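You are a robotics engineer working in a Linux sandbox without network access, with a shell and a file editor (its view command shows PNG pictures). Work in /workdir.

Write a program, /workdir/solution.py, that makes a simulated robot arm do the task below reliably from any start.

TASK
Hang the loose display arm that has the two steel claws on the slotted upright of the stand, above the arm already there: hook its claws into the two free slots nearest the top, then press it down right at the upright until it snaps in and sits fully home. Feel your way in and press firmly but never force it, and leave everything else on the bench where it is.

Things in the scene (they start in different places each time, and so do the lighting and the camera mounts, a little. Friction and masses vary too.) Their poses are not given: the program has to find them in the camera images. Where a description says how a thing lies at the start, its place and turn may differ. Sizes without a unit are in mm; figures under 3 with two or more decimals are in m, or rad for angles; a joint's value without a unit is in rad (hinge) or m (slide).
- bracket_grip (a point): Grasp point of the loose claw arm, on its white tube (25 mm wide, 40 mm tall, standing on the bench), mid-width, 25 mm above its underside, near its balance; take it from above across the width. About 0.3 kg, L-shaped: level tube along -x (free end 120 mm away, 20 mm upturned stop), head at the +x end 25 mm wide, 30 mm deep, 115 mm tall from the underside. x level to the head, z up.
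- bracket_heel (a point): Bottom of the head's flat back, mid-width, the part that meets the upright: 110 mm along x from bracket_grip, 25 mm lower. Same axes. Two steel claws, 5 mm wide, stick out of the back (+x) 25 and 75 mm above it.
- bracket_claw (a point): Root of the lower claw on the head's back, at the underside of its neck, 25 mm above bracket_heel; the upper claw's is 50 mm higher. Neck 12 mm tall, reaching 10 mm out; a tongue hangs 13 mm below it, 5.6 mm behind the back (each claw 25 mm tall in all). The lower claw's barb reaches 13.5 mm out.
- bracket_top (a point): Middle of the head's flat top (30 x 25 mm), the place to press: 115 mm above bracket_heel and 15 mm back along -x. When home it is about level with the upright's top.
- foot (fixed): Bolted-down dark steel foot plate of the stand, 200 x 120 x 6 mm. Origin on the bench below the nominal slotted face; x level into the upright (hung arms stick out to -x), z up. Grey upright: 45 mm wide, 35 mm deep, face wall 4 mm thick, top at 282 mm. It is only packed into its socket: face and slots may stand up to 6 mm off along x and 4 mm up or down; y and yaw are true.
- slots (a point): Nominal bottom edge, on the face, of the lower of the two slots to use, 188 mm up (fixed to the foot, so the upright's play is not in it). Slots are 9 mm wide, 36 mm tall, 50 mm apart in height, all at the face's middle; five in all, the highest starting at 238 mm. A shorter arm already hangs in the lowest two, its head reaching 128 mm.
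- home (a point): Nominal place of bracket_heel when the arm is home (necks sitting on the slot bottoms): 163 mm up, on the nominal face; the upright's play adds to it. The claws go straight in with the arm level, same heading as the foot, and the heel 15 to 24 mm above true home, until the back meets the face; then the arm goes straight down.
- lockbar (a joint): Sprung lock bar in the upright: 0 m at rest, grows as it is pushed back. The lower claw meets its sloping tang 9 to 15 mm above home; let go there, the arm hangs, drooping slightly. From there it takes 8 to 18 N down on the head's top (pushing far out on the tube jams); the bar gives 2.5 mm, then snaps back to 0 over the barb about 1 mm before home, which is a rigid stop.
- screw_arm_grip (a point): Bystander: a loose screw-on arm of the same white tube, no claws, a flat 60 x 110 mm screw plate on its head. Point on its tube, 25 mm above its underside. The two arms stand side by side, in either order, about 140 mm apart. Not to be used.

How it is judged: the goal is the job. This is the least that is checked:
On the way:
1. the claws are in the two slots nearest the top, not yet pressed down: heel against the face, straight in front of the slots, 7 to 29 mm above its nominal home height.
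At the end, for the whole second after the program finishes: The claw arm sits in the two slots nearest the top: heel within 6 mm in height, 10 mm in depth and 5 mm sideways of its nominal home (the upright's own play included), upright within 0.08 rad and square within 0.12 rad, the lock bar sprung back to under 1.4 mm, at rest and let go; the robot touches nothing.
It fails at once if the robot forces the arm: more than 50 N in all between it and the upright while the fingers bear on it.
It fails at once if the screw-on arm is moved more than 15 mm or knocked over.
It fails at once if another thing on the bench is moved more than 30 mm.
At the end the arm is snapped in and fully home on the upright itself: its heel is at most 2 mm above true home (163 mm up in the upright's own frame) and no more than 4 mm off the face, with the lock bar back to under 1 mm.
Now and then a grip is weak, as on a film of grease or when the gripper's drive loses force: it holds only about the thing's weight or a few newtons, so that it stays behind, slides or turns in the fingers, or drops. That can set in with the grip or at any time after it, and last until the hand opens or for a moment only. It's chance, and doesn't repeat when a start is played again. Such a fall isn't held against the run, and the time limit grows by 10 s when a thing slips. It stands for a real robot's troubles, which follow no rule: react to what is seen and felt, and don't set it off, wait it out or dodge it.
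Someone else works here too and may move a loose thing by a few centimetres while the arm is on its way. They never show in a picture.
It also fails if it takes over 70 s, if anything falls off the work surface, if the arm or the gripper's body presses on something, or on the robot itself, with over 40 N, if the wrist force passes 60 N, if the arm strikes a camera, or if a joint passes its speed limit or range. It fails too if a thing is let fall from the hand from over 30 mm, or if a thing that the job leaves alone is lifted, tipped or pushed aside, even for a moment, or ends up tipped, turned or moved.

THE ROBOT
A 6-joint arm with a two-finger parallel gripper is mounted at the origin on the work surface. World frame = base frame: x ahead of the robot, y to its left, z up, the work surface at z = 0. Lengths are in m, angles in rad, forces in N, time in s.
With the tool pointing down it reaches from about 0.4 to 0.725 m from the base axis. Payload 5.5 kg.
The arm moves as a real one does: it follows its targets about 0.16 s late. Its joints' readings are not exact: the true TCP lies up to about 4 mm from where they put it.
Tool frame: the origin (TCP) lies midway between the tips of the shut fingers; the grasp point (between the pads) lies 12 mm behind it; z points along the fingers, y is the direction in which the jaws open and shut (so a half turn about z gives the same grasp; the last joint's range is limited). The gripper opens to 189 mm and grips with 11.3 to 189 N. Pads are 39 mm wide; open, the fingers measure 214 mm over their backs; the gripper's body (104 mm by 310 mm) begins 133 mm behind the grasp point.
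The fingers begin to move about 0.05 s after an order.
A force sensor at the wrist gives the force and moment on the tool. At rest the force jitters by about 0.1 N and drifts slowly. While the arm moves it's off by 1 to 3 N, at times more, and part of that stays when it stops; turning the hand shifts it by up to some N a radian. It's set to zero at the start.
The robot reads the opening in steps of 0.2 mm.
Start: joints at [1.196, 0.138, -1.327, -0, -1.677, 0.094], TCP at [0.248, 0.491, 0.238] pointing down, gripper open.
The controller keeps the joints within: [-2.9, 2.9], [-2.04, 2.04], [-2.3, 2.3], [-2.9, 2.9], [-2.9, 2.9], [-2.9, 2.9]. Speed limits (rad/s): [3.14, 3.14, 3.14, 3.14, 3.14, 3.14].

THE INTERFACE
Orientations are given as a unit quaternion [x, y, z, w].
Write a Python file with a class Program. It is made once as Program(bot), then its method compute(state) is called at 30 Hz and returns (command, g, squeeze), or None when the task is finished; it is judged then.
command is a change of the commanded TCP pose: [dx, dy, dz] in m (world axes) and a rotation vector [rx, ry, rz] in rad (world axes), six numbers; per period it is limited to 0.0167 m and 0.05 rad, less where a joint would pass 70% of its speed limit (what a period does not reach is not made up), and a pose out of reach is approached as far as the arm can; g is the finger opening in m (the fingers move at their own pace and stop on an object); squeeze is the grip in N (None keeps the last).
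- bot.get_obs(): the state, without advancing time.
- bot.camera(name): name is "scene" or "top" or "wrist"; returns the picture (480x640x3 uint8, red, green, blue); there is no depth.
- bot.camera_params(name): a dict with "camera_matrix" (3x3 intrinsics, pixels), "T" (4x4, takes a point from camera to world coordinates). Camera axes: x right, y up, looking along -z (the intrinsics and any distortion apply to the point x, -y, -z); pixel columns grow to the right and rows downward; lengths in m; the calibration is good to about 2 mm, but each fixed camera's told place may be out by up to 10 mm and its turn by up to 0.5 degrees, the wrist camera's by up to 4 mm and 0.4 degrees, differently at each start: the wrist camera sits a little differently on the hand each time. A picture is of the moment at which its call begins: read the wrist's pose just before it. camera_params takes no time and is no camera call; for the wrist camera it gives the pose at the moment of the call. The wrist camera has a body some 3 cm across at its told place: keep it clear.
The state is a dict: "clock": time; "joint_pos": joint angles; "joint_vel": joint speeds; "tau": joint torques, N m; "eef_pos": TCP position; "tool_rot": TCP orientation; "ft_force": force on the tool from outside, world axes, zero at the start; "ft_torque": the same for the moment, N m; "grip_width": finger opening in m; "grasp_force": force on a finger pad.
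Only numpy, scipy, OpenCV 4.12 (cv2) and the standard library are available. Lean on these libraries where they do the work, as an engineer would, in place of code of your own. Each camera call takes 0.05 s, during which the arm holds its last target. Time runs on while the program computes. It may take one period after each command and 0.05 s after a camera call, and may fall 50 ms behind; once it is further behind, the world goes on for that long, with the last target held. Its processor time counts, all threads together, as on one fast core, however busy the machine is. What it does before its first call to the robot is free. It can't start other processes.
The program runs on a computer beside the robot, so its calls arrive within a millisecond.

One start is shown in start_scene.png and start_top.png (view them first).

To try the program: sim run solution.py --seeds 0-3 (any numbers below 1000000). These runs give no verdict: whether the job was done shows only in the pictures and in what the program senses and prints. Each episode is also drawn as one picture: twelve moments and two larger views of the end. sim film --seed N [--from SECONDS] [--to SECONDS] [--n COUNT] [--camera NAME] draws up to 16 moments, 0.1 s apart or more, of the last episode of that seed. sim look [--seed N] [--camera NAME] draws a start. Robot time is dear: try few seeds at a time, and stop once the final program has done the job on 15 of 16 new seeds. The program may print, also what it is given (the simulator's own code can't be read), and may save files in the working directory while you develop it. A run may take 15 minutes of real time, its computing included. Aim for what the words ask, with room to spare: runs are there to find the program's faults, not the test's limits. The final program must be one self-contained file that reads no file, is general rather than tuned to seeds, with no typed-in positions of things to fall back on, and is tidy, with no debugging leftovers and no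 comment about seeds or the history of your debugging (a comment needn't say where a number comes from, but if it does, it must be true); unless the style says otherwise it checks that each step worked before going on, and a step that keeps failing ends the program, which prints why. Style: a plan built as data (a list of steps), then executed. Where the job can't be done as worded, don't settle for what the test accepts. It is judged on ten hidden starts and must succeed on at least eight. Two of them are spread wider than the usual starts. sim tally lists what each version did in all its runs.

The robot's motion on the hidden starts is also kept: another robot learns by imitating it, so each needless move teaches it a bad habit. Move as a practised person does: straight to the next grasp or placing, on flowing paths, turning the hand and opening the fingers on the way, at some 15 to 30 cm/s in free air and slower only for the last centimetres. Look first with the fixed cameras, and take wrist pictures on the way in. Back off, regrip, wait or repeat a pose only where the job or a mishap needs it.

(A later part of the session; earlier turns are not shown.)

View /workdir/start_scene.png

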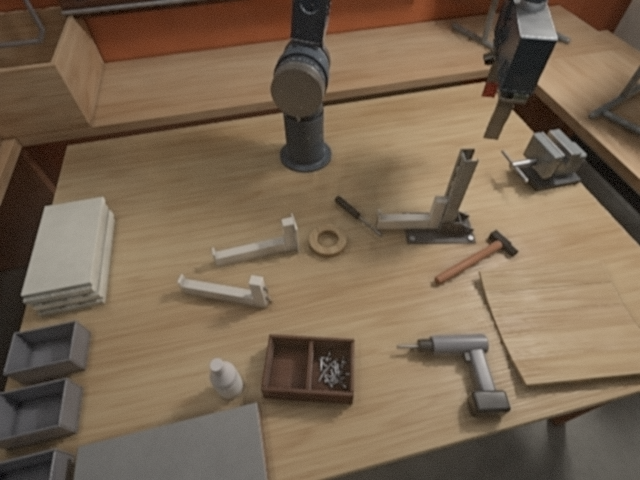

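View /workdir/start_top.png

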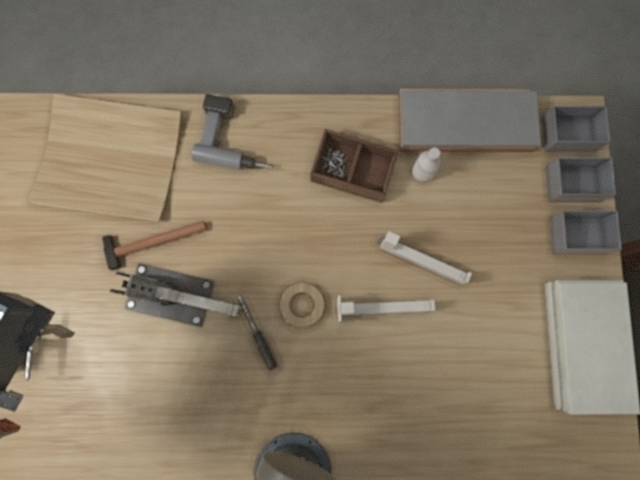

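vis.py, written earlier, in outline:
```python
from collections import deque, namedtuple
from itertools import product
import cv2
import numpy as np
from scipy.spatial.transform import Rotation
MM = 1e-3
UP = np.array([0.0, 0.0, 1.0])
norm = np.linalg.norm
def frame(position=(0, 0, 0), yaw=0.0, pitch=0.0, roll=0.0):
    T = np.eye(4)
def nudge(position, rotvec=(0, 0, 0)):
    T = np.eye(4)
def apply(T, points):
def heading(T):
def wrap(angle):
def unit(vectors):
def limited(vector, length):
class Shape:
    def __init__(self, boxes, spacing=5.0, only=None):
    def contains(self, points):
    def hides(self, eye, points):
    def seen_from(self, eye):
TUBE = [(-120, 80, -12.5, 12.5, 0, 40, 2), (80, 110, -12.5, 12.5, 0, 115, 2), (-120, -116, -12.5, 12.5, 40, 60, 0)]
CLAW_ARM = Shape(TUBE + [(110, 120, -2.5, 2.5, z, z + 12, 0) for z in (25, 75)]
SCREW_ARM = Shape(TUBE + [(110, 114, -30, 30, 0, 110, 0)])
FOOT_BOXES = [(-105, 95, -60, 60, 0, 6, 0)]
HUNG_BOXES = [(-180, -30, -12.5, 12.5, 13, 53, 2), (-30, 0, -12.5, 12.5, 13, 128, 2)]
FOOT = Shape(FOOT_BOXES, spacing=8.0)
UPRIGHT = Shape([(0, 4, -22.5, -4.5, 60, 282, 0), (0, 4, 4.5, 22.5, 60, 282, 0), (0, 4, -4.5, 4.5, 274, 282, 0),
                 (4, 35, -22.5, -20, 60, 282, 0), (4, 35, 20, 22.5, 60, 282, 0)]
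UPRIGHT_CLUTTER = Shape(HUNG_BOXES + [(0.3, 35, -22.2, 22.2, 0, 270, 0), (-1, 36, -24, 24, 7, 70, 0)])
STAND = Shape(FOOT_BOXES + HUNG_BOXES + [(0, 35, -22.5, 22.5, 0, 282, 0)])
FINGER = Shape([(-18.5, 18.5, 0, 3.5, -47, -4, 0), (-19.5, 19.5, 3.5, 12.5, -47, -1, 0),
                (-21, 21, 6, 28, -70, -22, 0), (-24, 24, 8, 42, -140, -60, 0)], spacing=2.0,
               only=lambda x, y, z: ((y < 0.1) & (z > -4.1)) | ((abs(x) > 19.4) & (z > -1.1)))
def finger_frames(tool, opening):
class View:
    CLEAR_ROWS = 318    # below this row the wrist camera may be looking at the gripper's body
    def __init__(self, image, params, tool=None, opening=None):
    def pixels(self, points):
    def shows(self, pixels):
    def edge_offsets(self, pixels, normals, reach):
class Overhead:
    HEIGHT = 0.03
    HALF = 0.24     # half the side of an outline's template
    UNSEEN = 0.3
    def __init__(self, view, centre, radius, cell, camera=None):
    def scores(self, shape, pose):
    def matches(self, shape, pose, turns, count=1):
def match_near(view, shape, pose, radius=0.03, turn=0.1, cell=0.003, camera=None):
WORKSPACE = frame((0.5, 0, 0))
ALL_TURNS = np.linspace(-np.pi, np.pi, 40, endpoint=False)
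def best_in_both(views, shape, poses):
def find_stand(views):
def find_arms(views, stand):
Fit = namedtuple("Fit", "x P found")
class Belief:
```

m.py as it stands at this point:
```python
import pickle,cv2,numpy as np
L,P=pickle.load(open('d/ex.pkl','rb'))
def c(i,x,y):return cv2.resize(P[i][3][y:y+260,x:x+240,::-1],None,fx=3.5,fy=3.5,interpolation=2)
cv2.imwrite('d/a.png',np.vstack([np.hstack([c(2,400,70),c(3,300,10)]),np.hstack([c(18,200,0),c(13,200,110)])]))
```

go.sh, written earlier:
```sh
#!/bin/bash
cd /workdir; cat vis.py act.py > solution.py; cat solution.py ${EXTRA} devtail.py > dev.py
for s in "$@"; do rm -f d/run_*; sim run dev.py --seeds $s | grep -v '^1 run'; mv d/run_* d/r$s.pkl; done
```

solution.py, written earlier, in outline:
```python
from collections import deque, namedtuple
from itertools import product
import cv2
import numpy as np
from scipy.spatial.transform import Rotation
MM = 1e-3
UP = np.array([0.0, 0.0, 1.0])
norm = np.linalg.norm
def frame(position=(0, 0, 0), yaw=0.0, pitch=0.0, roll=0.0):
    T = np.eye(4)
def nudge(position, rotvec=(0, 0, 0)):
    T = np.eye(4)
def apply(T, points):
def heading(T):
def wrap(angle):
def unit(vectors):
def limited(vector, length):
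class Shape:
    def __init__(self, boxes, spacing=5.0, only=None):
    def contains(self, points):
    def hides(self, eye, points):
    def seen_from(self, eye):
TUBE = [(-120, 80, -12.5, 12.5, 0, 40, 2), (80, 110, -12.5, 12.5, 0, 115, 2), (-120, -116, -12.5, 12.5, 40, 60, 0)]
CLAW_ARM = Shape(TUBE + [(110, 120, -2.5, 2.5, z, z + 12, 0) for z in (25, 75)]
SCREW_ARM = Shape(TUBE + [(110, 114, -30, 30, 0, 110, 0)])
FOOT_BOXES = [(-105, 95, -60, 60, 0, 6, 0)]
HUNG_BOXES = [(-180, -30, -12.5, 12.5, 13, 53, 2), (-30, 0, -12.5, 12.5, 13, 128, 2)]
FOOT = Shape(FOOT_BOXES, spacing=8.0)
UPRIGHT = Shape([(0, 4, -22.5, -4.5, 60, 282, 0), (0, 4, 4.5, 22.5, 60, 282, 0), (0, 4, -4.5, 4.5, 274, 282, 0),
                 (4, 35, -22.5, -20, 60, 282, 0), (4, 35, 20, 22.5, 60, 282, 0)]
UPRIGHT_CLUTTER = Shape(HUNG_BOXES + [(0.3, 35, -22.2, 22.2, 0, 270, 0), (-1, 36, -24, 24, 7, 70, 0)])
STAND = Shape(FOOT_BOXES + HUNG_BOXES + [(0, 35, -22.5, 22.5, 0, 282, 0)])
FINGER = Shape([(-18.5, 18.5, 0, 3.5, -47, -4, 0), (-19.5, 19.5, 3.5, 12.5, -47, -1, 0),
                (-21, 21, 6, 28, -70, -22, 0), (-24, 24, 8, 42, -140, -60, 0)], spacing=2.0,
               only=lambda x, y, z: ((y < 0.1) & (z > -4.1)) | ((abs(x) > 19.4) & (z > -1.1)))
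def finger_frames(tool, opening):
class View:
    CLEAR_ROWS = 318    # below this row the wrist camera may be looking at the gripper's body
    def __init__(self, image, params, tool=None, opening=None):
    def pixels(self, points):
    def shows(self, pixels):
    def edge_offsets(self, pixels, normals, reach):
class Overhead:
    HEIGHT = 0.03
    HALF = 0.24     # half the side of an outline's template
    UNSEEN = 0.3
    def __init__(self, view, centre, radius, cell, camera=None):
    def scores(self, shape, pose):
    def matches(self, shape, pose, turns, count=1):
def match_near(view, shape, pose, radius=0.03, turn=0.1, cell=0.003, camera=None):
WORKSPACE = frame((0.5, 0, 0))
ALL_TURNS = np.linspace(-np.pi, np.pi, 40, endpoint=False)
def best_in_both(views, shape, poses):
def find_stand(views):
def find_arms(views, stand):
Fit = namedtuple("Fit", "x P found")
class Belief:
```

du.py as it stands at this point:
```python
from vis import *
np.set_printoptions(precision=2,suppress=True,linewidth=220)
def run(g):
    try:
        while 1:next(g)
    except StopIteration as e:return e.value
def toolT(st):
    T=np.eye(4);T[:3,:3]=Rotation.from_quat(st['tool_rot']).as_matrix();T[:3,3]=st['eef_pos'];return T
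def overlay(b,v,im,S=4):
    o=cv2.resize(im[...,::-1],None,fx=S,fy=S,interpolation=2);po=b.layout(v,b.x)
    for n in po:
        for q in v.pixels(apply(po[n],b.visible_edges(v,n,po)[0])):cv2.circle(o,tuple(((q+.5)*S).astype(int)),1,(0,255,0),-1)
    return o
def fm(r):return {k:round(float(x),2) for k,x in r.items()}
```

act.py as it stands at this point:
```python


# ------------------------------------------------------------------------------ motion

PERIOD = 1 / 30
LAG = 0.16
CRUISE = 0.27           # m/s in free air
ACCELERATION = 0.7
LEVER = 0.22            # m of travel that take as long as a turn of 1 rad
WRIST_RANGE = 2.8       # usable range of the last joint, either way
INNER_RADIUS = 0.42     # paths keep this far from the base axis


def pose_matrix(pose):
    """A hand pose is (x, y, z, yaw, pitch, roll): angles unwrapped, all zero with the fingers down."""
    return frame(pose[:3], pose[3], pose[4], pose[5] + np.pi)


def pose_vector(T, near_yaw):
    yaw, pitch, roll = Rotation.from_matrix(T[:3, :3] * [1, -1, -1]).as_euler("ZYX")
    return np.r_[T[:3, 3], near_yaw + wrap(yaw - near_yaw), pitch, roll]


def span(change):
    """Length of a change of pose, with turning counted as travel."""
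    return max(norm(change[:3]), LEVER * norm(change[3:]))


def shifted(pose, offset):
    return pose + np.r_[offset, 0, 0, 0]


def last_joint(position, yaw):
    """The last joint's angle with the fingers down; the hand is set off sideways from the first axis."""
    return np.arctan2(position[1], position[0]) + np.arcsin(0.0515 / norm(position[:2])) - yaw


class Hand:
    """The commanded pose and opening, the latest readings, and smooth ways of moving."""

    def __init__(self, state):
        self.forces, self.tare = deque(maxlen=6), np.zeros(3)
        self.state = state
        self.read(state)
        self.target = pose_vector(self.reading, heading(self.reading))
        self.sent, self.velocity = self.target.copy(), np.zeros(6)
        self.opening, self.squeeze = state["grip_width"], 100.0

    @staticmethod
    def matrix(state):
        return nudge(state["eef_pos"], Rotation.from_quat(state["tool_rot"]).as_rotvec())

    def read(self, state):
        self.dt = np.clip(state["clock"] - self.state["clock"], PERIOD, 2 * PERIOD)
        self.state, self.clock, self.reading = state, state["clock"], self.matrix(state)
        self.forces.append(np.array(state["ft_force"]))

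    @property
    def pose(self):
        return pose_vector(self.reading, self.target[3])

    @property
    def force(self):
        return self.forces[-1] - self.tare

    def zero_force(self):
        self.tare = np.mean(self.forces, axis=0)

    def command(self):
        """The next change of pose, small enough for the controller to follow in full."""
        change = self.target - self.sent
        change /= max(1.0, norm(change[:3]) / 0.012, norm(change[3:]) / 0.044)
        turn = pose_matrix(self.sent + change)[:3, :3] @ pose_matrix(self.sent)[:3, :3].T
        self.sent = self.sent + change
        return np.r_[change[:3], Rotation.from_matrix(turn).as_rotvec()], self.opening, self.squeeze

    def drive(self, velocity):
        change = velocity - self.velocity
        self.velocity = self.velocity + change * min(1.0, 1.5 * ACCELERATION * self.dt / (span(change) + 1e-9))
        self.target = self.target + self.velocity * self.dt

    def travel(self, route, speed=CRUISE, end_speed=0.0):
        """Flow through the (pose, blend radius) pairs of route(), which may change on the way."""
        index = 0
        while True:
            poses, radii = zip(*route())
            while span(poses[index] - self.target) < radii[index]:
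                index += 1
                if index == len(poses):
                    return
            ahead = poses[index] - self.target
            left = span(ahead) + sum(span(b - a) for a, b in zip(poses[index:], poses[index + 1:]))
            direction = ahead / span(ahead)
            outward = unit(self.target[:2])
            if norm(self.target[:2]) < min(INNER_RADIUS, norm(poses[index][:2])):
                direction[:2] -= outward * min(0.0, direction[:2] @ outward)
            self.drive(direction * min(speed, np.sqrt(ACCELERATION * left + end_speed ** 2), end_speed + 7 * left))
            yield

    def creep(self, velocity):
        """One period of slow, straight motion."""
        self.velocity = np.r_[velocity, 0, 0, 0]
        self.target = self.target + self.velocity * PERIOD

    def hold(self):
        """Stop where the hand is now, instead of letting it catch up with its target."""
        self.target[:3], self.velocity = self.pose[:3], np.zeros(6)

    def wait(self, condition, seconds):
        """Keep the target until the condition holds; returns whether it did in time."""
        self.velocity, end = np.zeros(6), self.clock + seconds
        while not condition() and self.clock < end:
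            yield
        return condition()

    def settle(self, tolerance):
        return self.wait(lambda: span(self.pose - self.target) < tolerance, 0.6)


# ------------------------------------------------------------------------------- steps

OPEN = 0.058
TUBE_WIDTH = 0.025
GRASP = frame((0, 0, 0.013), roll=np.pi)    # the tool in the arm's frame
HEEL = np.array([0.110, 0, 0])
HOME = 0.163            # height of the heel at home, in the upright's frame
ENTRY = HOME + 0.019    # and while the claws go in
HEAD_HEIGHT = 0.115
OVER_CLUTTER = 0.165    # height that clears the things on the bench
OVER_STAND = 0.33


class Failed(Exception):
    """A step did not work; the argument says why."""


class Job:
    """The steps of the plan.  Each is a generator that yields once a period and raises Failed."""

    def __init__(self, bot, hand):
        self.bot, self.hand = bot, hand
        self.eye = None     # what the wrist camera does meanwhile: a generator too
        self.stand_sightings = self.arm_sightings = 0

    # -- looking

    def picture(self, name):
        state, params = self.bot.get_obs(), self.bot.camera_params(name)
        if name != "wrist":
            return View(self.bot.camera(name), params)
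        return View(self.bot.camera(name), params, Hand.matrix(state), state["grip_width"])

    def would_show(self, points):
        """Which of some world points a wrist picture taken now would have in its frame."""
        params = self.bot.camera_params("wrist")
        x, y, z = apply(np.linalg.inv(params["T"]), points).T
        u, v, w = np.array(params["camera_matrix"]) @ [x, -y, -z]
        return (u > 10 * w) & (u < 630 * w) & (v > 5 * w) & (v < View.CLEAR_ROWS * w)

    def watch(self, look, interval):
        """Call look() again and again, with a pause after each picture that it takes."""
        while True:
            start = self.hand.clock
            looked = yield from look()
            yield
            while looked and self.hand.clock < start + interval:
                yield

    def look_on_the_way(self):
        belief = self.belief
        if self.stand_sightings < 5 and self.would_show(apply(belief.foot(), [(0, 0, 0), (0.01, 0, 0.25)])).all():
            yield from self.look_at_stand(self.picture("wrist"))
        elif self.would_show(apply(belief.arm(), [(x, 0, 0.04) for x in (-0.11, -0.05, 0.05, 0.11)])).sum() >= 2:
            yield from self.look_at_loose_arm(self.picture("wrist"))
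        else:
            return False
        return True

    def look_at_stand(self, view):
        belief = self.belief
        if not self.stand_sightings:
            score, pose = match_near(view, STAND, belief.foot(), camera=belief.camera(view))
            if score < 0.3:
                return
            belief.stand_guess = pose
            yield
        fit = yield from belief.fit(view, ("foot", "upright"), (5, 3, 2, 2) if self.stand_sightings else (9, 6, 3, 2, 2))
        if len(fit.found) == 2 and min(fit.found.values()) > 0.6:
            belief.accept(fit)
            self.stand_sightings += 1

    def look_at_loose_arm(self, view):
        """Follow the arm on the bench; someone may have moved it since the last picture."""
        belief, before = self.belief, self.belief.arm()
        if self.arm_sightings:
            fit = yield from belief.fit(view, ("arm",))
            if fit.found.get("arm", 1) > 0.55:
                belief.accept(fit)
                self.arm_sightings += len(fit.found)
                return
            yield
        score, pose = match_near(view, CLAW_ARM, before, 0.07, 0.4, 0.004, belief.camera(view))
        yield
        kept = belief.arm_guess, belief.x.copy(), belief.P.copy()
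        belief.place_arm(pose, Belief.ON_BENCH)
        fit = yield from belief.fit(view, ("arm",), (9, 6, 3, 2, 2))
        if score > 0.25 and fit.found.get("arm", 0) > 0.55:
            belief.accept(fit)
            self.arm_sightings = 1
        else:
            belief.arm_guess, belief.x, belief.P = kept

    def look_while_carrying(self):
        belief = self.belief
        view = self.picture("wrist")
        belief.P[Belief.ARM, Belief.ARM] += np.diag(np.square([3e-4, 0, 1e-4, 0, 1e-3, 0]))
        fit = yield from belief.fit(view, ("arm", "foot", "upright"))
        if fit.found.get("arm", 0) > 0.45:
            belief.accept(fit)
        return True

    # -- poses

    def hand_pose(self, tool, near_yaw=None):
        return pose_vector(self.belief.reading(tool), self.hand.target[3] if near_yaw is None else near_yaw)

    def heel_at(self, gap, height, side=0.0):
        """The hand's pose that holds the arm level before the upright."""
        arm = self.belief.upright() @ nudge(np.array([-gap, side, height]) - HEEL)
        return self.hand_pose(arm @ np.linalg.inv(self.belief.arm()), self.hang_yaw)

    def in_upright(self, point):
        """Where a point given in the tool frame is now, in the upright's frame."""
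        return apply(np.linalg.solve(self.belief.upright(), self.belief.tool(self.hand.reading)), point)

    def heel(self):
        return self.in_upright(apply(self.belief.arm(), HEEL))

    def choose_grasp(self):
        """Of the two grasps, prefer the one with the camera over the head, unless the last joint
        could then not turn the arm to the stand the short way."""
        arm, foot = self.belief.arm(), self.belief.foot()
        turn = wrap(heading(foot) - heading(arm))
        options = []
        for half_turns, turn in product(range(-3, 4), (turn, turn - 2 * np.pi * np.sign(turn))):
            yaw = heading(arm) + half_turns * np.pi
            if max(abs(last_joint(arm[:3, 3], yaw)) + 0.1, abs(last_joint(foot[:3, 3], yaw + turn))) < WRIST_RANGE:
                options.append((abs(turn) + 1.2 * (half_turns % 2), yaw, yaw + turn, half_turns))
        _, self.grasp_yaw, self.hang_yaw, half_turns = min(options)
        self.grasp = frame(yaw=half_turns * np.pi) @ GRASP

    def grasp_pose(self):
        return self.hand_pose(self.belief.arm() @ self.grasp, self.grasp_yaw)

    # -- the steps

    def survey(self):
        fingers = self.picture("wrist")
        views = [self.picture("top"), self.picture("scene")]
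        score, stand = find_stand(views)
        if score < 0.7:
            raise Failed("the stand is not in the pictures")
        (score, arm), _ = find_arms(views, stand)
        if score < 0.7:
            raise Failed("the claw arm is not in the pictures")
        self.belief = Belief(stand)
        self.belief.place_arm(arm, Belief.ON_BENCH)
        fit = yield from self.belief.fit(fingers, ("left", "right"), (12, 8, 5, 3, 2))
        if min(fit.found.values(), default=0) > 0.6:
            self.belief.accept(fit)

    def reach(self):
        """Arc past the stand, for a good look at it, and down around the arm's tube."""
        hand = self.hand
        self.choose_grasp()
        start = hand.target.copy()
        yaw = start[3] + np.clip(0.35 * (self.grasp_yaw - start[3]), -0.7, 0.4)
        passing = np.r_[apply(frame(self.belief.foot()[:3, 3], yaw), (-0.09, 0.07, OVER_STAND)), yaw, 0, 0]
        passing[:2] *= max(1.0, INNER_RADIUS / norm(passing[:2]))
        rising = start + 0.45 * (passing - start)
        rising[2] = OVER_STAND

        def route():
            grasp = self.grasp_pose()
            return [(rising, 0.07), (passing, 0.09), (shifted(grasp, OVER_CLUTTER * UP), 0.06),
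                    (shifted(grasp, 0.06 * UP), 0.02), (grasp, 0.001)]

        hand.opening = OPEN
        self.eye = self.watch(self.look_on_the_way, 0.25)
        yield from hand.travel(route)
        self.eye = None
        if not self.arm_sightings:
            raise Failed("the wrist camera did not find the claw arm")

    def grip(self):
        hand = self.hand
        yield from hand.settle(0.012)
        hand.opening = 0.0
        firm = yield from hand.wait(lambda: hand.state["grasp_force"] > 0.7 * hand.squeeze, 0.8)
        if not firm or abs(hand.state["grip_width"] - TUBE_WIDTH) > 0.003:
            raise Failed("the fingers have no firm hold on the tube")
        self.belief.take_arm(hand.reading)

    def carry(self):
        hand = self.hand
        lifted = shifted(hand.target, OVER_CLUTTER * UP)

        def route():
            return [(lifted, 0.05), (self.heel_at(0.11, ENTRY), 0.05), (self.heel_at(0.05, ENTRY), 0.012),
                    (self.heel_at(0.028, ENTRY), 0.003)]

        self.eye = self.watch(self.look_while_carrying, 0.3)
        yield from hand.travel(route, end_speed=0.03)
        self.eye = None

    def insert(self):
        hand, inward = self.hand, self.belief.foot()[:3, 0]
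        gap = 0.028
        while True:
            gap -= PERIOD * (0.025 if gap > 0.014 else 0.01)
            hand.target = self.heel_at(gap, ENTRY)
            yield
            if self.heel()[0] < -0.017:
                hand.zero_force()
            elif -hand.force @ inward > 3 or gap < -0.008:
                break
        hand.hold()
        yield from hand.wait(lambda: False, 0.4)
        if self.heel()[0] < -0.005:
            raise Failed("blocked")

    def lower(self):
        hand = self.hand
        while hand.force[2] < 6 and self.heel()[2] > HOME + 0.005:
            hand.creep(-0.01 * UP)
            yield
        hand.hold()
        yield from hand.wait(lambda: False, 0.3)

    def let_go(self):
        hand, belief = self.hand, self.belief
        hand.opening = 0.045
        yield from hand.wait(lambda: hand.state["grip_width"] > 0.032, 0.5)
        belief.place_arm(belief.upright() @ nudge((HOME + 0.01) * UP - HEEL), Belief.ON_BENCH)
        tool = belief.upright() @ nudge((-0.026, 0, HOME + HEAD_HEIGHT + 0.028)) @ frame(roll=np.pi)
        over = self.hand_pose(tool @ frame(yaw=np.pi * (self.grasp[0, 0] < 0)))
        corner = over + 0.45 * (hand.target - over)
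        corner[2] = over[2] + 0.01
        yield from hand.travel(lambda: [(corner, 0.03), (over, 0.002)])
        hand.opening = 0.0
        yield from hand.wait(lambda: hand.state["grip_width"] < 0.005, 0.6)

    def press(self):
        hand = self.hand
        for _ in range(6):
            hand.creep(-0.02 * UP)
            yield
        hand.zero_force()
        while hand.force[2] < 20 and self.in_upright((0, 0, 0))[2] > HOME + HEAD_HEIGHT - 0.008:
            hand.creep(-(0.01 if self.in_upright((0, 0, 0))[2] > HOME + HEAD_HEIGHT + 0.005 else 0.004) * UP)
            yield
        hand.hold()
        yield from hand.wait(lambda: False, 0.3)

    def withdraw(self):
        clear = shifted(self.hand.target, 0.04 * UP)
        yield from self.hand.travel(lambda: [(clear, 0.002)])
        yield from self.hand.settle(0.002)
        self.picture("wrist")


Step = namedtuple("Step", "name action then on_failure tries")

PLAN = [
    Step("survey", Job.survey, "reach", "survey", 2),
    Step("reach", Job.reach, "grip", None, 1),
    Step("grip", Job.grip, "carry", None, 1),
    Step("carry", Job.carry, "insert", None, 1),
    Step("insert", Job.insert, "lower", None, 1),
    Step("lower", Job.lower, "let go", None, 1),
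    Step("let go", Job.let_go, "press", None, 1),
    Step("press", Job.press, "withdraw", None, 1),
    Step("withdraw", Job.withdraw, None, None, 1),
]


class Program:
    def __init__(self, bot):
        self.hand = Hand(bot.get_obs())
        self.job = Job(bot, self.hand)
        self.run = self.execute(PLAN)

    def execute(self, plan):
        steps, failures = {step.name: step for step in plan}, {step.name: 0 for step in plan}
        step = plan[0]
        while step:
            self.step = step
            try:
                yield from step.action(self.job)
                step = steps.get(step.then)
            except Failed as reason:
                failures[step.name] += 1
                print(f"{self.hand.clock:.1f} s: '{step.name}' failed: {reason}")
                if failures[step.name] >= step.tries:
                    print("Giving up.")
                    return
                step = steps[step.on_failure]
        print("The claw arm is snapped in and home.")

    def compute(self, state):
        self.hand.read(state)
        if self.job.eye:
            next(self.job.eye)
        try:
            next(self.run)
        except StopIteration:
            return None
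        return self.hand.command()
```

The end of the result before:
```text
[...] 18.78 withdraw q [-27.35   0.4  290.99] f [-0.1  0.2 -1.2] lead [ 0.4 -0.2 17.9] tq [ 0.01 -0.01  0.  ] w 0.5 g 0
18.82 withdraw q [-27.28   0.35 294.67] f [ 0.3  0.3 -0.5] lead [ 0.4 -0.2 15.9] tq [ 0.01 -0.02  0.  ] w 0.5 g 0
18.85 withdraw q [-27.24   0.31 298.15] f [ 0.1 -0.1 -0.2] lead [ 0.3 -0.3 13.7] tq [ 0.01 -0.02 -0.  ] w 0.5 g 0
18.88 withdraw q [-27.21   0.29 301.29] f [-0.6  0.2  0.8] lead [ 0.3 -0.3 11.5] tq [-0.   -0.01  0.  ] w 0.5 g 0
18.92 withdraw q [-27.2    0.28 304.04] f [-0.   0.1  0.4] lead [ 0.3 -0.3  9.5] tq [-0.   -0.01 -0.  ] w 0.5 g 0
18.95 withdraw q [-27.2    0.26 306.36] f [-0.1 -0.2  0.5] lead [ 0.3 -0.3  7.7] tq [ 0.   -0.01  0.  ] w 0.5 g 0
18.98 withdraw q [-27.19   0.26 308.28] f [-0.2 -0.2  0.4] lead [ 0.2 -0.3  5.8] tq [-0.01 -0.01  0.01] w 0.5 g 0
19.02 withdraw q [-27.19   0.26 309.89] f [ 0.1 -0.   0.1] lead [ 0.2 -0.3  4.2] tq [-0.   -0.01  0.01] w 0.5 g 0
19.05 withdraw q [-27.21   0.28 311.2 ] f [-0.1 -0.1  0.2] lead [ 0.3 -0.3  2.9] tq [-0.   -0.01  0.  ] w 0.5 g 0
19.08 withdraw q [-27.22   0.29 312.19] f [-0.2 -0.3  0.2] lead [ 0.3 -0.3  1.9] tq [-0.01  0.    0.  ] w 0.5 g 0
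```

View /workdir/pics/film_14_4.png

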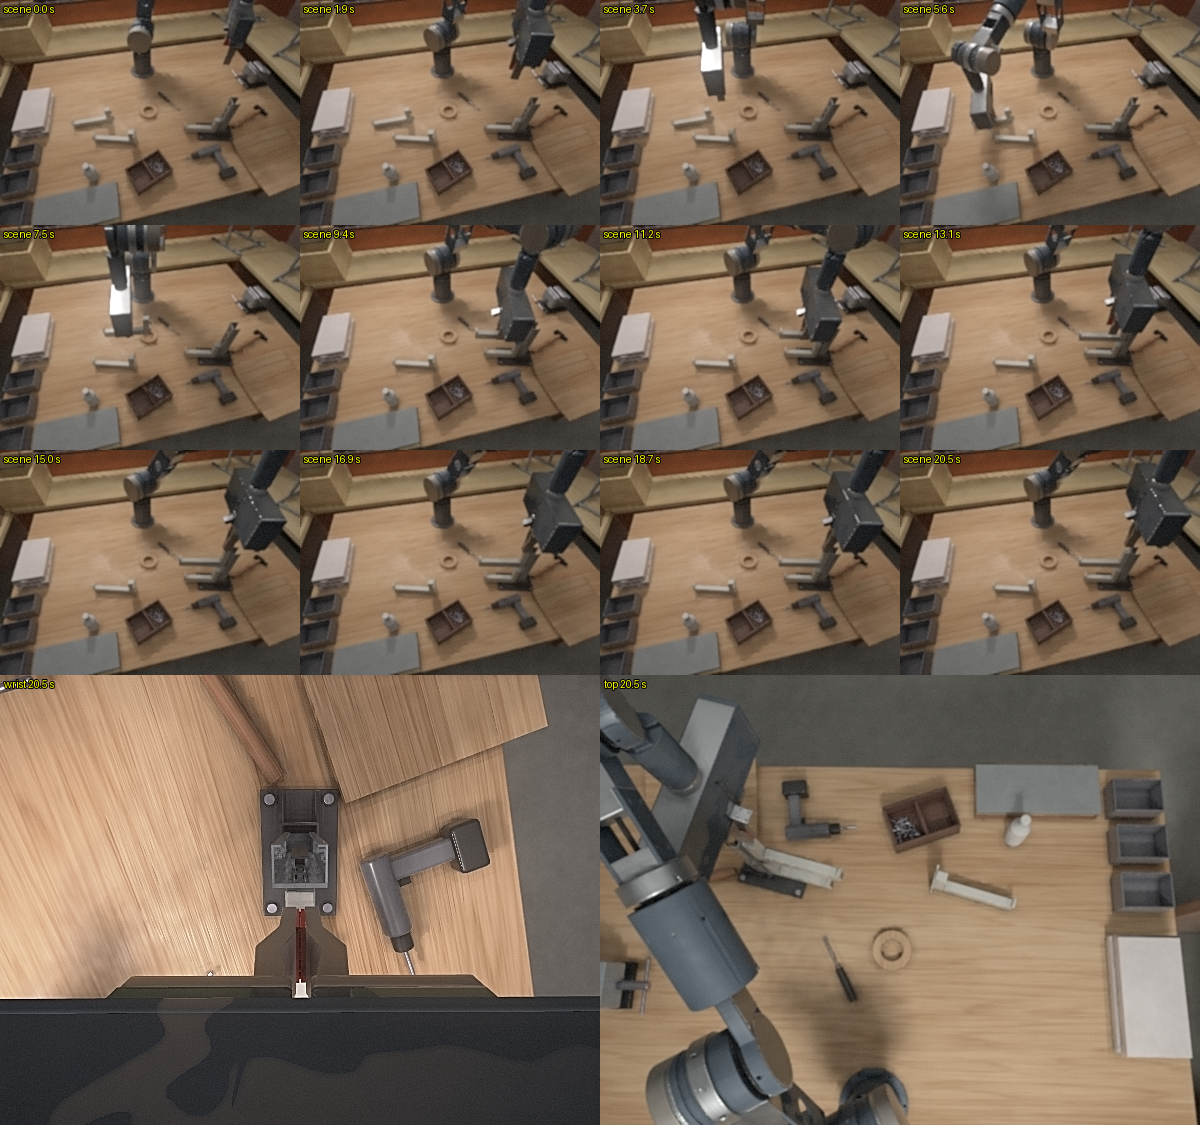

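```bash
cd /workdir; cat > m.py <<'E'
import pickle
from du import *
L,P,F=pickle.load(open('d/r4.pkl','rb'))
r=None
for l in L:
    st=l['st'];t=st['clock']
    if 11.0<t<12.3 or 17.55<t<17.75 or 18.1<t<18.6:
        if r is None or 17.55<t<17.6:r=st['joint_pos']
        print('%.2f'%t,l['step'],(st['joint_pos']-r)*1e3,st['tau'].round(1),l['f'].round(1),((l['sent']-pose_vector(toolT(st),l['sent'][3]))*1e3).round(1))
E
sed -i 's/from vis import/from solution import/' du.py; python3 m.py
```

```text
11.02 insert [0. 0. 0. 0. 0. 0.] [ 11.  -48.8  70.7  -4.1  -3.7   0.6] [ 0.2  0.  -0.2] [ 0.2  1.9 -0.5  0.1  0.3  0.4]
11.05 insert [ 0.41  0.55  0.7  -0.   -0.17  0.4 ] [ 11.  -48.9  70.7  -3.9  -3.7   0.7] [ 0.1  0.4 -0. ] [ 0.2  1.9 -0.5  0.1  0.3  0.4]
11.08 insert [ 0.82  1.1   1.41 -0.   -0.33  0.82] [ 11.  -48.9  70.7  -3.7  -3.7   0.7] [0.1 0.3 0.1] [ 0.2  1.9 -0.5  0.1  0.3  0.4]
11.12 insert [ 1.21  1.65  2.09 -0.08 -0.6   1.23] [ 11.8 -49.1  71.7  -3.6  -3.3   0.6] [-4.7 -0.3 -1.2] [0.  0.  0.  0.1 0.1 0.4]
11.15 insert [ 1.4   2.22  2.66 -0.09 -1.17  1.82] [ 14.3 -50.   72.1  -3.4  -2.6   0.5] [-6.  -0.8 -0.6] [ 0.1 -0.1  0.1  0.5 -0.3 -0.1]
11.18 insert [ 1.45  2.63  3.11 -0.09 -1.57  2.11] [ 12.7 -51.4  71.8  -3.3  -2.5   0.5] [-6. -1. -0.] [ 0.1 -0.1  0.1  0.7 -0.5 -0.3]
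11.22 insert [ 1.45  2.69  3.31 -0.11 -1.79  2.11] [ 10.  -50.8  72.1  -3.3  -2.5   0.4] [-7.  -1.2 -0.6] [ 0.2 -0.1  0.1  0.7 -0.5 -0.4]
11.25 insert [ 1.45  2.69  3.38 -0.1  -1.95  2.13] [  8.7 -52.5  72.   -3.3  -2.6   0.4] [-6.2 -1.6 -1.1] [ 0.2 -0.1  0.   0.8 -0.6 -0.5]
11.28 insert [ 1.45  2.69  3.38 -0.1  -1.96  2.13] [  8.2 -53.4  71.9  -3.3  -2.8   0.3] [-6.3 -1.5 -1. ] [ 0.2 -0.1  0.   0.8 -0.6 -0.5]
11.32 insert [ 1.45  2.69  3.39 -0.1  -1.98  2.13] [  8.  -53.8  71.8  -3.3  -2.8   0.2] [-6.  -1.7 -1. ] [ 0.2 -0.1  0.   0.8 -0.6 -0.5]
11.35 insert [ 1.44  2.69  3.39 -0.1  -1.98  2.13] [  7.9 -54.1  71.7  -3.3  -2.9   0.2] [-6.  -1.7 -1.1] [ 0.2 -0.1  0.   0.8 -0.6 -0.5]
11.38 insert [ 1.45  2.7   3.39 -0.09 -1.99  2.13] [  7.9 -54.2  71.7  -3.3  -2.9   0.2] [-5.7 -1.5 -0.7] [ 0.2 -0.1  0.   0.8 -0.6 -0.5]
11.42 insert [ 1.45  2.69  3.39 -0.1  -1.99  2.13] [  7.9 -54.3  71.7  -3.3  -2.9   0.1] [-5.7 -1.3 -0.8] [ 0.2 -0.1  0.   0.8 -0.6 -0.5]
11.45 insert [ 1.45  2.69  3.39 -0.09 -2.    2.13] [  7.9 -54.4  71.7  -3.3  -2.9   0.2] [-5.5 -1.7 -0.8] [ 0.2 -0.1  0.   0.8 -0.6 -0.5]
11.48 insert [ 1.45  2.69  3.39 -0.1  -2.    2.13] [  7.9 -54.4  71.7  -3.3  -3.    0.1] [-5.4 -1.8 -0.9] [ 0.2 -0.1  0.   0.8 -0.6 -0.5]
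11.52 lower [ 1.45  2.69  3.39 -0.1  -2.    2.13] [  7.9 -54.4  71.7  -3.3  -3.    0.1] [-5.5 -1.7 -0.8] [ 0.2 -0.1 -0.3  0.8 -0.6 -0.5]
11.55 lower [ 1.45  2.69  3.39 -0.09 -2.    2.13] [  7.9 -54.4  71.6  -3.3  -3.    0.1] [-5.7 -1.9 -0.7] [ 0.2 -0.1 -0.7  0.8 -0.6 -0.5]
11.58 lower [ 1.45  2.7   3.39 -0.1  -2.    2.13] [  8.  -54.7  70.4  -3.3  -2.7   0.1] [-5.7 -1.6 -0.7] [ 0.2 -0.1 -1.   0.8 -0.6 -0.5]
11.62 lower [ 1.45  2.69  3.39 -0.1  -1.99  2.13] [  8.  -55.2  68.3  -3.3  -2.3   0.1] [-5.7 -1.7 -0.9] [ 0.2 -0.1 -1.3  0.8 -0.6 -0.5]
11.65 lower [ 1.45  2.69  3.39 -0.1  -2.    2.13] [  7.9 -55.7  65.8  -3.3  -1.7   0.1] [-5.9 -1.8 -0.9] [ 0.2 -0.1 -1.6  0.8 -0.6 -0.5]
11.68 lower [ 1.45  2.69  3.39 -0.1  -2.    2.13] [  8.  -56.3  62.9  -3.3  -1.    0.1] [-5.6 -1.6 -0.6] [ 0.2 -0.1 -2.   0.8 -0.6 -0.5]
11.72 lower [ 1.45  2.7   3.39 -0.1  -1.99  2.13] [  8.  -56.9  59.8  -3.3  -0.2   0.1] [-5.6 -1.8 -0.9] [ 0.2 -0.1 -2.3  0.8 -0.6 -0.5]
11.75 lower [ 1.45  2.69  3.39 -0.1  -2.    2.13] [  8.  -57.6  56.6  -3.3   0.7   0.1] [-5.8 -1.5 -0.7] [ 0.2 -0.1 -2.6  0.8 -0.6 -0.5]
11.78 lower [ 1.45  2.69  3.39 -0.1  -2.    2.13] [  7.9 -58.2  53.4  -3.3   1.6   0.1] [-5.8 -1.7 -0.8] [ 0.2 -0.1 -3.   0.8 -0.6 -0.5]
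11.82 lower [ 1.45  2.69  3.38 -0.1  -2.    2.13] [  8.  -58.8  50.1  -3.3   2.5   0.1] [-5.8 -1.8 -0.8] [ 0.2 -0.1 -3.3  0.8 -0.6 -0.5]
11.85 lower [ 1.45  2.69  3.39 -0.09 -1.99  2.13] [  8.  -59.5  46.7  -3.3   3.4   0.1] [-5.6 -1.6 -0.5] [ 0.2 -0.1 -3.6  0.8 -0.6 -0.5]
11.88 lower [ 1.45  2.7   3.39 -0.1  -2.    2.13] [  8.  -60.1  43.4  -3.3   4.4   0.1] [-5.5 -1.6 -0.7] [ 0.2 -0.1 -4.   0.8 -0.6 -0.5]
11.92 lower [ 1.45  2.69  3.39 -0.1  -2.    2.13] [  7.9 -60.7  40.   -3.3   5.3   0.1] [-5.6 -1.6 -0.7] [ 0.2 -0.1 -4.3  0.8 -0.6 -0.5]
11.95 lower [ 1.43  2.7   3.37 -0.13 -1.82  2.1 ] [  8.  -61.3  36.7  -3.3   5.6   0.1] [-8.3 -0.6 -2.3] [ 0.1 -0.1 -4.6  0.7 -0.5 -0.4]
11.98 lower [ 1.44  2.7   3.36 -0.15 -1.72  2.09] [  7.9 -61.9  33.3  -3.3   6.6   0.1] [-10.3   0.1  -3.1] [ 0.1 -0.1 -5.   0.7 -0.5 -0.3]
12.02 lower [ 1.43  2.71  3.35 -0.16 -1.62  2.06] [  8.  -62.5  29.9  -3.3   7.3   0.1] [-11.9   0.7  -3.9] [ 0.1 -0.1 -5.3  0.7 -0.5 -0.2]
12.05 lower [ 1.42  2.71  3.34 -0.18 -1.5   2.05] [  8.  -63.1  26.6  -3.3   8.    0.1] [-13.9   1.5  -4.8] [ 0.  -0.1 -5.6  0.7 -0.4 -0.1]
12.08 lower [ 1.43  2.69  3.17 -0.16 -1.27  2.04] [  7.9 -63.7  26.7  -3.3   8.3   0.1] [-13.2   2.6  -2.1] [-0.  -0.1 -5.9  0.7 -0.3 -0.1]
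12.12 lower [ 1.43  2.67  2.77 -0.16 -0.65  2.01] [  8.  -64.3  25.6  -3.3   8.2   0.1] [-13.3   3.7   3.8] [-0.1 -0.2 -6.   0.7 -0.2  0.1]
12.15 lower [ 1.42  2.66  2.42 -0.2  -0.22  2.03] [  7.9 -64.9  24.1  -3.3   8.6   0.1] [-15.1   2.5   5.8] [-0.2 -0.2 -6.2  0.7 -0.2  0.2]
12.18 lower [ 1.41  2.66  1.93 -0.24  0.32  2.04] [  8.  -65.4  23.8  -3.3   8.7   0.1] [-16.5   1.4   7. ] [ 0.   0.   0.   0.7 -0.2  0.3]
12.22 lower [ 1.4   2.66  1.35 -0.26  0.91  2.05] [  8.  -65.3  24.8  -3.3   8.5   0.1] [-17.2   0.9   6.8] [-0.   0.   0.3  0.7 -0.2  0.3]
12.25 lower [ 1.39  2.66  1.23 -0.27  1.04  2.05] [  8.1 -58.9  39.8  -3.3   5.9   0.1] [-18.2   0.5   1.8] [-0.   0.   0.3  0.7 -0.2  0.3]
12.28 lower [ 1.39  2.66  1.23 -0.27  1.05  2.05] [  8.3 -54.2  54.8  -3.3   2.6   0.2] [-18.3   1.    2.8] [-0.   0.   0.3  0.7 -0.2  0.3]
17.58 press [0. 0. 0. 0. 0. 0.] [  11.5 -109.8   19.4   -3.     3.8    0.7] [ 0.4  0.  -0.4] [-0.  -0.3 -1.1 -0.1  1.  -0.3]
17.62 press [ 0.   -0.2  -0.55 -0.    0.37  0.  ] [  11.5 -109.6   19.3   -3.1    3.8    0.7] [-0.  -0.2  0.7] [-0.  -0.3 -1.1 -0.1  1.  -0.3]
17.65 press [-0.   -0.47 -1.03 -0.01  0.72  0.  ] [  11.6 -107.8   18.3   -3.2    3.8    0.7] [-0.1  0.2  2.7] [-0.  -0.3 -1.2 -0.1  1.1 -0.2]
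17.68 press [-0.   -0.76 -1.48 -0.02  1.04  0.01] [  11.6 -106.7   17.9   -3.2    3.9    0.7] [-0.2  0.1  3.5] [-0.  -0.3 -1.3 -0.1  1.2 -0.1]
17.72 press [-0.   -1.05 -1.96 -0.02  1.35  0.  ] [  11.6 -105.9   17.4   -3.3    4.1    0.7] [-0.4  0.4  5. ] [-0.  -0.3 -1.4 -0.1  1.3  0. ]
18.12 press [-0.01 -4.54 -7.47 -0.07  5.08 -0.  ] [ 11.6 -95.5  12.2  -3.5   5.    0.7] [-2.9  1.1 18.2] [-0.1 -0.3 -2.8 -0.1  2.4  1.3]
18.15 press [-0.01 -4.83 -7.94 -0.07  5.39 -0.  ] [ 11.6 -94.7  11.8  -3.4   5.1   0.7] [-3.   1.1 19.5] [-0.1 -0.3 -2.9 -0.1  2.5  1.4]
18.18 press [-0.01 -5.11 -8.39 -0.08  5.7  -0.  ] [ 11.6 -93.9  11.3  -3.4   5.2   0.7] [-3.6  1.5 20.5] [ 0.   0.   0.  -0.1  2.6  1.5]
18.22 press [-0.01 -5.4  -8.83 -0.08  6.   -0.01] [ 11.6 -92.2  11.9  -3.4   5.1   0.7] [-3.8  1.1 20.9] [-0.  -0.   0.  -0.1  2.7  1.6]
18.25 press [-0.01 -5.43 -8.87 -0.08  6.04 -0.  ] [ 12.3 -80.6  27.   -3.4   3.2   0.7] [-3.7  1.5 20.6] [-0.  -0.   0.  -0.1  2.7  1.6]
18.28 press [-0.01 -5.44 -8.88 -0.08  6.04 -0.  ] [ 12.6 -69.1  41.1  -3.4   0.9   0.7] [-3.5  1.2 20.2] [-0.  -0.   0.  -0.1  2.7  1.6]
18.32 press [-0.02 -5.43 -8.87 -0.08  6.04  0.  ] [ 12.8 -63.   49.6  -3.4  -0.8   0.7] [-3.6  1.4 20.5] [-0.  -0.   0.  -0.1  2.7  1.6]
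18.35 press [-0.01 -5.43 -8.87 -0.08  6.04 -0.  ] [ 12.9 -59.6  54.8  -3.4  -2.1   0.8] [-3.6  1.3 20.3] [-0.  -0.   0.  -0.1  2.7  1.6]
18.38 press [-0.01 -5.43 -8.87 -0.08  6.04 -0.01] [ 12.9 -57.8  58.   -3.4  -3.    0.8] [-3.5  1.4 20.5] [-0.  -0.   0.  -0.1  2.7  1.6]
18.42 press [-0.01 -5.43 -8.86 -0.08  5.91  0.01] [ 12.9 -56.8  59.1  -3.4  -3.1   0.8] [-2.4  0.1 19.7] [ 0.   0.   0.  -0.1  2.6  1.5]
18.45 press [-0.01 -5.39 -8.66 -0.05  5.74  0.02] [ 12.9 -56.2  59.1  -3.4  -3.3   0.8] [-1.4  0.4 12.3] [ 0.1  0.  -0.1 -0.1  2.7  1.5]
18.48 withdraw [-0.   -5.38 -8.6  -0.04  5.66  0.34] [ 12.9 -55.9  60.4  -3.4  -3.6   0.6] [-0.9 -0.6 10.2] [0.1 0.  1.1 0.2 2.7 1.5]
18.52 withdraw [-0.01 -5.38 -8.56 -0.04  5.61  0.4 ] [ 12.9 -55.1  61.3  -3.4  -3.8   0.6] [-0.9 -0.5  9.2] [0.1 0.  3.4 0.3 2.6 1.5]
18.55 withdraw [-0.   -5.32 -8.32 -0.02  5.41  0.41] [ 12.9 -51.8  65.3  -3.4  -4.4   0.6] [-0.1 -0.9  3.1] [0.1 0.  6.8 0.3 2.6 1.5]
18.58 withdraw [ 0.01 -4.71 -7.02  0.01  4.39  0.4 ] [ 12.9 -53.3  70.7  -3.5  -4.9   0.6] [ 0.2  0.1 -1.6] [ 0.2  0.  11.3  0.3  2.4  1.2]
```

```bash
cd /workdir; python3 - <<'E'
s=open('act.py').read()
a=s.index("    def insert(self):");b=s.index("Step = namedtuple")
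s=s[:a]+'''    def insert(self):
        """Slide the claws in until the head's back meets the face; if they hit the face, feel for the slots."""
        hand, inward = self.hand, self.belief.foot()[:3, 0]
        gap, offset, blocked_at = STANDOFF, np.zeros(2), None
        sweep = [np.array(corner) * MM for corner in SWEEP]
        while True:
            seen, push = -self.heel()[0], -hand.force @ inward
            if seen > 0.017:
                hand.zero_force()
            elif push > 2.5:
                if seen < 0.005:
                    break
                if blocked_at is None:
                    blocked_at = seen
                gap = max(gap, seen - 0.2 * MM)
            if seen < -0.004:
                raise Failed("the head did not meet the face")
            if blocked_at is not None and seen < blocked_at - 2 * MM:
                blocked_at, offset = None, self.heel()[1:] - [0, ENTRY]
            if blocked_at is not None:
                offset += limited(sweep[0] - offset, 0.006 * PERIOD)
                if norm(sweep[0] - offset) < 1e-6:
                    sweep.pop(0)
                if not sweep:
                    raise Failed("the claws did not find the slots")
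            if push < 2 or seen > 0.017:
                gap -= PERIOD * (0.008 if blocked_at else np.interp(gap, (0.001, 0.004, 0.016, 0.022), (0.008, 0.018, 0.018, 0.04)))
            hand.target = self.heel_at(gap, ENTRY + offset[1], offset[0])
            yield
        self.face_gap, self.side = seen, offset[0]

    def lower(self):
        """Go down, just clear of the face, until the lock bar takes the arm's weight."""
        hand = self.hand
        height = self.heel()[2]
        for _ in range(90):
            seen = self.heel()[2]
            if seen < HOME + 0.009 or (seen < HOME + 0.016 and hand.force[2] > 7):
                break
            if norm(hand.force) > 25:
                raise Failed("the arm jams on the way down")
            height = max(height - PERIOD * (0.03 if height > HOME + 0.013 else 0.012), seen - 0.008)
            hand.target = self.heel_at(self.face_gap + 0.6 * MM, height, self.side)
            yield
        else:
            raise Failed("the arm does not go down")
        hand.hold()

    def let_go(self):
        hand, belief = self.hand, self.belief
        hand.opening = 0.045
        height = self.heel()[2]
        yield from hand.wait(lambda: hand.state["grip_width"] > 0.03, 0.5)
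        belief.place_arm(belief.upright() @ nudge(height * UP - HEEL), Belief.ON_BENCH)
        top = height + HEAD_HEIGHT
        self.press_pose = self.hand_pose(belief.upright() @ nudge((-PRESS_SETBACK, 0, 0)) @ frame(roll=np.pi)
                                         @ frame(yaw=np.pi * (self.grasp[0, 0] < 0)))
        over = shifted(self.press_pose, (top + 0.012) * UP)
        corner = over + 0.5 * (hand.target - over)
        corner[2] = over[2] + 0.012
        for _ in hand.travel(lambda: [(corner, 0.03), (over, 0.002)], end_speed=0.02):
            if self.in_upright((0, 0, 0))[2] > top + 0.002:
                hand.opening = 0.0
            yield
        hand.target, hand.opening = over, 0.0
        yield from hand.wait(lambda: hand.state["grip_width"] < 0.012, 0.6)

    def press(self):
        hand, forces = self.hand, []
        touched = snapped = False
        while True:
            left = self.in_upright((0, 0, -FINGERTIP))[2] - HEAD_HEIGHT - HOME
            if left > 0.016 and not touched:
                hand.zero_force()
            force = hand.force[2]
            touched |= force > 3
            forces.append(force)
            snapped |= left < 0.005 and force < 0.35 * max(forces[-5:]) and max(forces[-5:]) > 3
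            if force > (12 if snapped and left < 0.002 else 21):
                break
            if left < -0.006:
                raise Failed("the arm is not on the upright")
            hand.creep(-UP * (0.02 if left > 0.014 else 0.011 if force < 8 else 0.006))
            yield
        hand.hold()
        print("press", round(left * 1e3, 2), snapped, round(max(forces[:-8]), 1))

    def withdraw(self):
        clear = shifted(self.hand.target, 0.035 * UP)
        yield from self.hand.travel(lambda: [(clear, 0.002)])
        yield from self.hand.settle(0.004)


'''+s[b:]
s=s.replace("OVER_STAND = 0.33\n","""OVER_STAND = 0.33
STANDOFF = 0.028        # gap between head and face where the carrying ends
SWEEP = [(3.5, 0), (-3.5, 0), (-3.5, 4), (3.5, 4), (3.5, -4), (-3.5, -4), (-7, 0), (7, 0)]     # mm sideways, up
PRESS_SETBACK = 0.0255  # puts the fingertips on the head, 6 mm short of the upright
FINGERTIP = 0.001
""").replace("self.heel_at(0.028, ENTRY)","self.heel_at(STANDOFF, ENTRY)")
open('act.py','w').write(s)
E
cat > sm.py <<'E'
import pickle,sys
from du import *
for s in sys.argv[1:]:
    L,P,F=pickle.load(open(f'd/r{s}.pkl','rb'));out=[];seq=[]
    for l in L:
        if not seq or seq[-1][0]!=l['step']:seq.append((l['step'],[]))
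        seq[-1][1].append(l)
    print('seed',s,'flipped' if any(l['held'] and l['arm'][0,0]<0 for l in L) else '','j6max %.2f'%max(abs(l['st']['joint_pos'][5]) for l in L))
    for n,ls in seq:
        f=np.array([l['f'] for l in ls]);print('   %-9s'%n,'%.1f-%.1f'%(ls[0]['st']['clock'],ls[-1]['st']['clock']),'fmax',f[abs(f).argmax(0),[0,1,2]].round(1),'endq',ls[-1]['q']*1e3,'arm',ls[-1]['arm'][:3,3]*1e3 if ls[-1]['held'] else '')
E
time ./go.sh 0 1 3 10 | grep -v drawn; python3 sm.py 0 1 3 10
```

```text
seed 0: ran (20.63 s, 0.18 s of it while the program computed)
  peaks (forces smoothed over 0.04 s; joint_speed as a share of its limit): {'wrist_N': 35.92, 'joint_speed': 0.58}
  printed:
    19.2 s: 'insert' failed: the claws did not find the slots
    Giving up.
seed 1: ran (16.39 s, 0.56 s of it while the program computed)
  peaks (forces smoothed over 0.04 s; joint_speed as a share of its limit): {'wrist_N': 18.29, 'joint_speed': 0.32}
  printed:
    press -1.11 True 5.5
    The claw arm is snapped in and home.
seed 3: stopped at 4.94 s: the force at the wrist passed 60 N (4.94 s, 0.12 s of it while the program computed)
  peaks (forces smoothed over 0.04 s; joint_speed as a share of its limit): {'wrist_N': 73.25, 'joint_speed': 0.21}; upsets: ['bracket was moved 25 mm at 3.5 s']
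seed 10: ran (23.25 s, 0.57 s of it while the program computed)
  peaks (forces smoothed over 0.04 s; joint_speed as a share of its limit): {'wrist_N': 26.97, 'joint_speed': 0.54}
  printed:
    press -1.49 True 4.6
    The claw arm is snapped in and home.
seed 0 flipped j6max 2.19
   survey    0.0-0.0 fmax [0. 0. 0.] endq [181.23 340.3  238.04] arm 
   reach     0.3-5.2 fmax [-4.5 -4.1  5.6] endq [-561.18 -223.27   16.96] arm 
   grip      5.2-5.4 fmax [7.2 6.4 1.7] endq [-561.21 -223.8    12.6 ] arm 
   carry     5.4-8.7 fmax [-8.3 -4.6 -9.2] endq [-51.02   2.22 178.59] arm [ 2.44  0.06 13.29]
   insert    8.8-19.2 fmax [-36.4  19.7 -16.8] endq [ -5.61   1.9  184.86] arm [ 2.44  0.06 13.29]
seed 1  j6max 1.00
   survey    0.0-0.0 fmax [0. 0. 0.] endq [ 95.81 373.32 238.03] arm 
   reach     0.6-5.2 fmax [-5.3  5.7 -5. ] endq [-556.09 -101.79   17.7 ] arm 
   grip      5.2-5.4 fmax [ 2.4  3.4 -0.9] endq [-556.48 -100.78   11.92] arm 
   carry     5.4-8.8 fmax [ 4.5  6.1 -9.9] endq [-53.96  -3.15 180.18] arm [ 0.37  0.03 16.5 ]
   insert    8.9-10.5 fmax [ 1.1  0.7 -0.4] endq [  0.77  -0.08 182.52] arm [ 0.37  0.03 16.5 ]
   lower     10.5-10.9 fmax [-17.9   2.8   7.5] endq [  0.95  -0.24 179.36] arm [ 0.37  0.03 16.5 ]
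   let go    11.0-12.1 fmax [-18.3  -1.5   7.5] endq [-38.18  -0.24 310.48] arm 
   press     12.1-14.2 fmax [-1.5  0.9 10.1] endq [-25.27   0.05 275.94] arm 
   withdraw  14.3-14.8 fmax [-2.4  1.5 14.5] endq [-25.56   0.35 306.2 ] arm 
mv: cannot stat 'd/run_*': No such file or directory

real	3m33.251s
user	0m0.292s
sys	0m0.118s
Traceback (most recent call last):
  File "/workdir/sm.py", line 4, in <module>
    L,P,F=pickle.load(open(f'd/r{s}.pkl','rb'));out=[];seq=[]
                      ~~~~^^^^^^^^^^^^^^^^^^^^
FileNotFoundError: [Errno 2] No such file or directory: 'd/r3.pkl'
```

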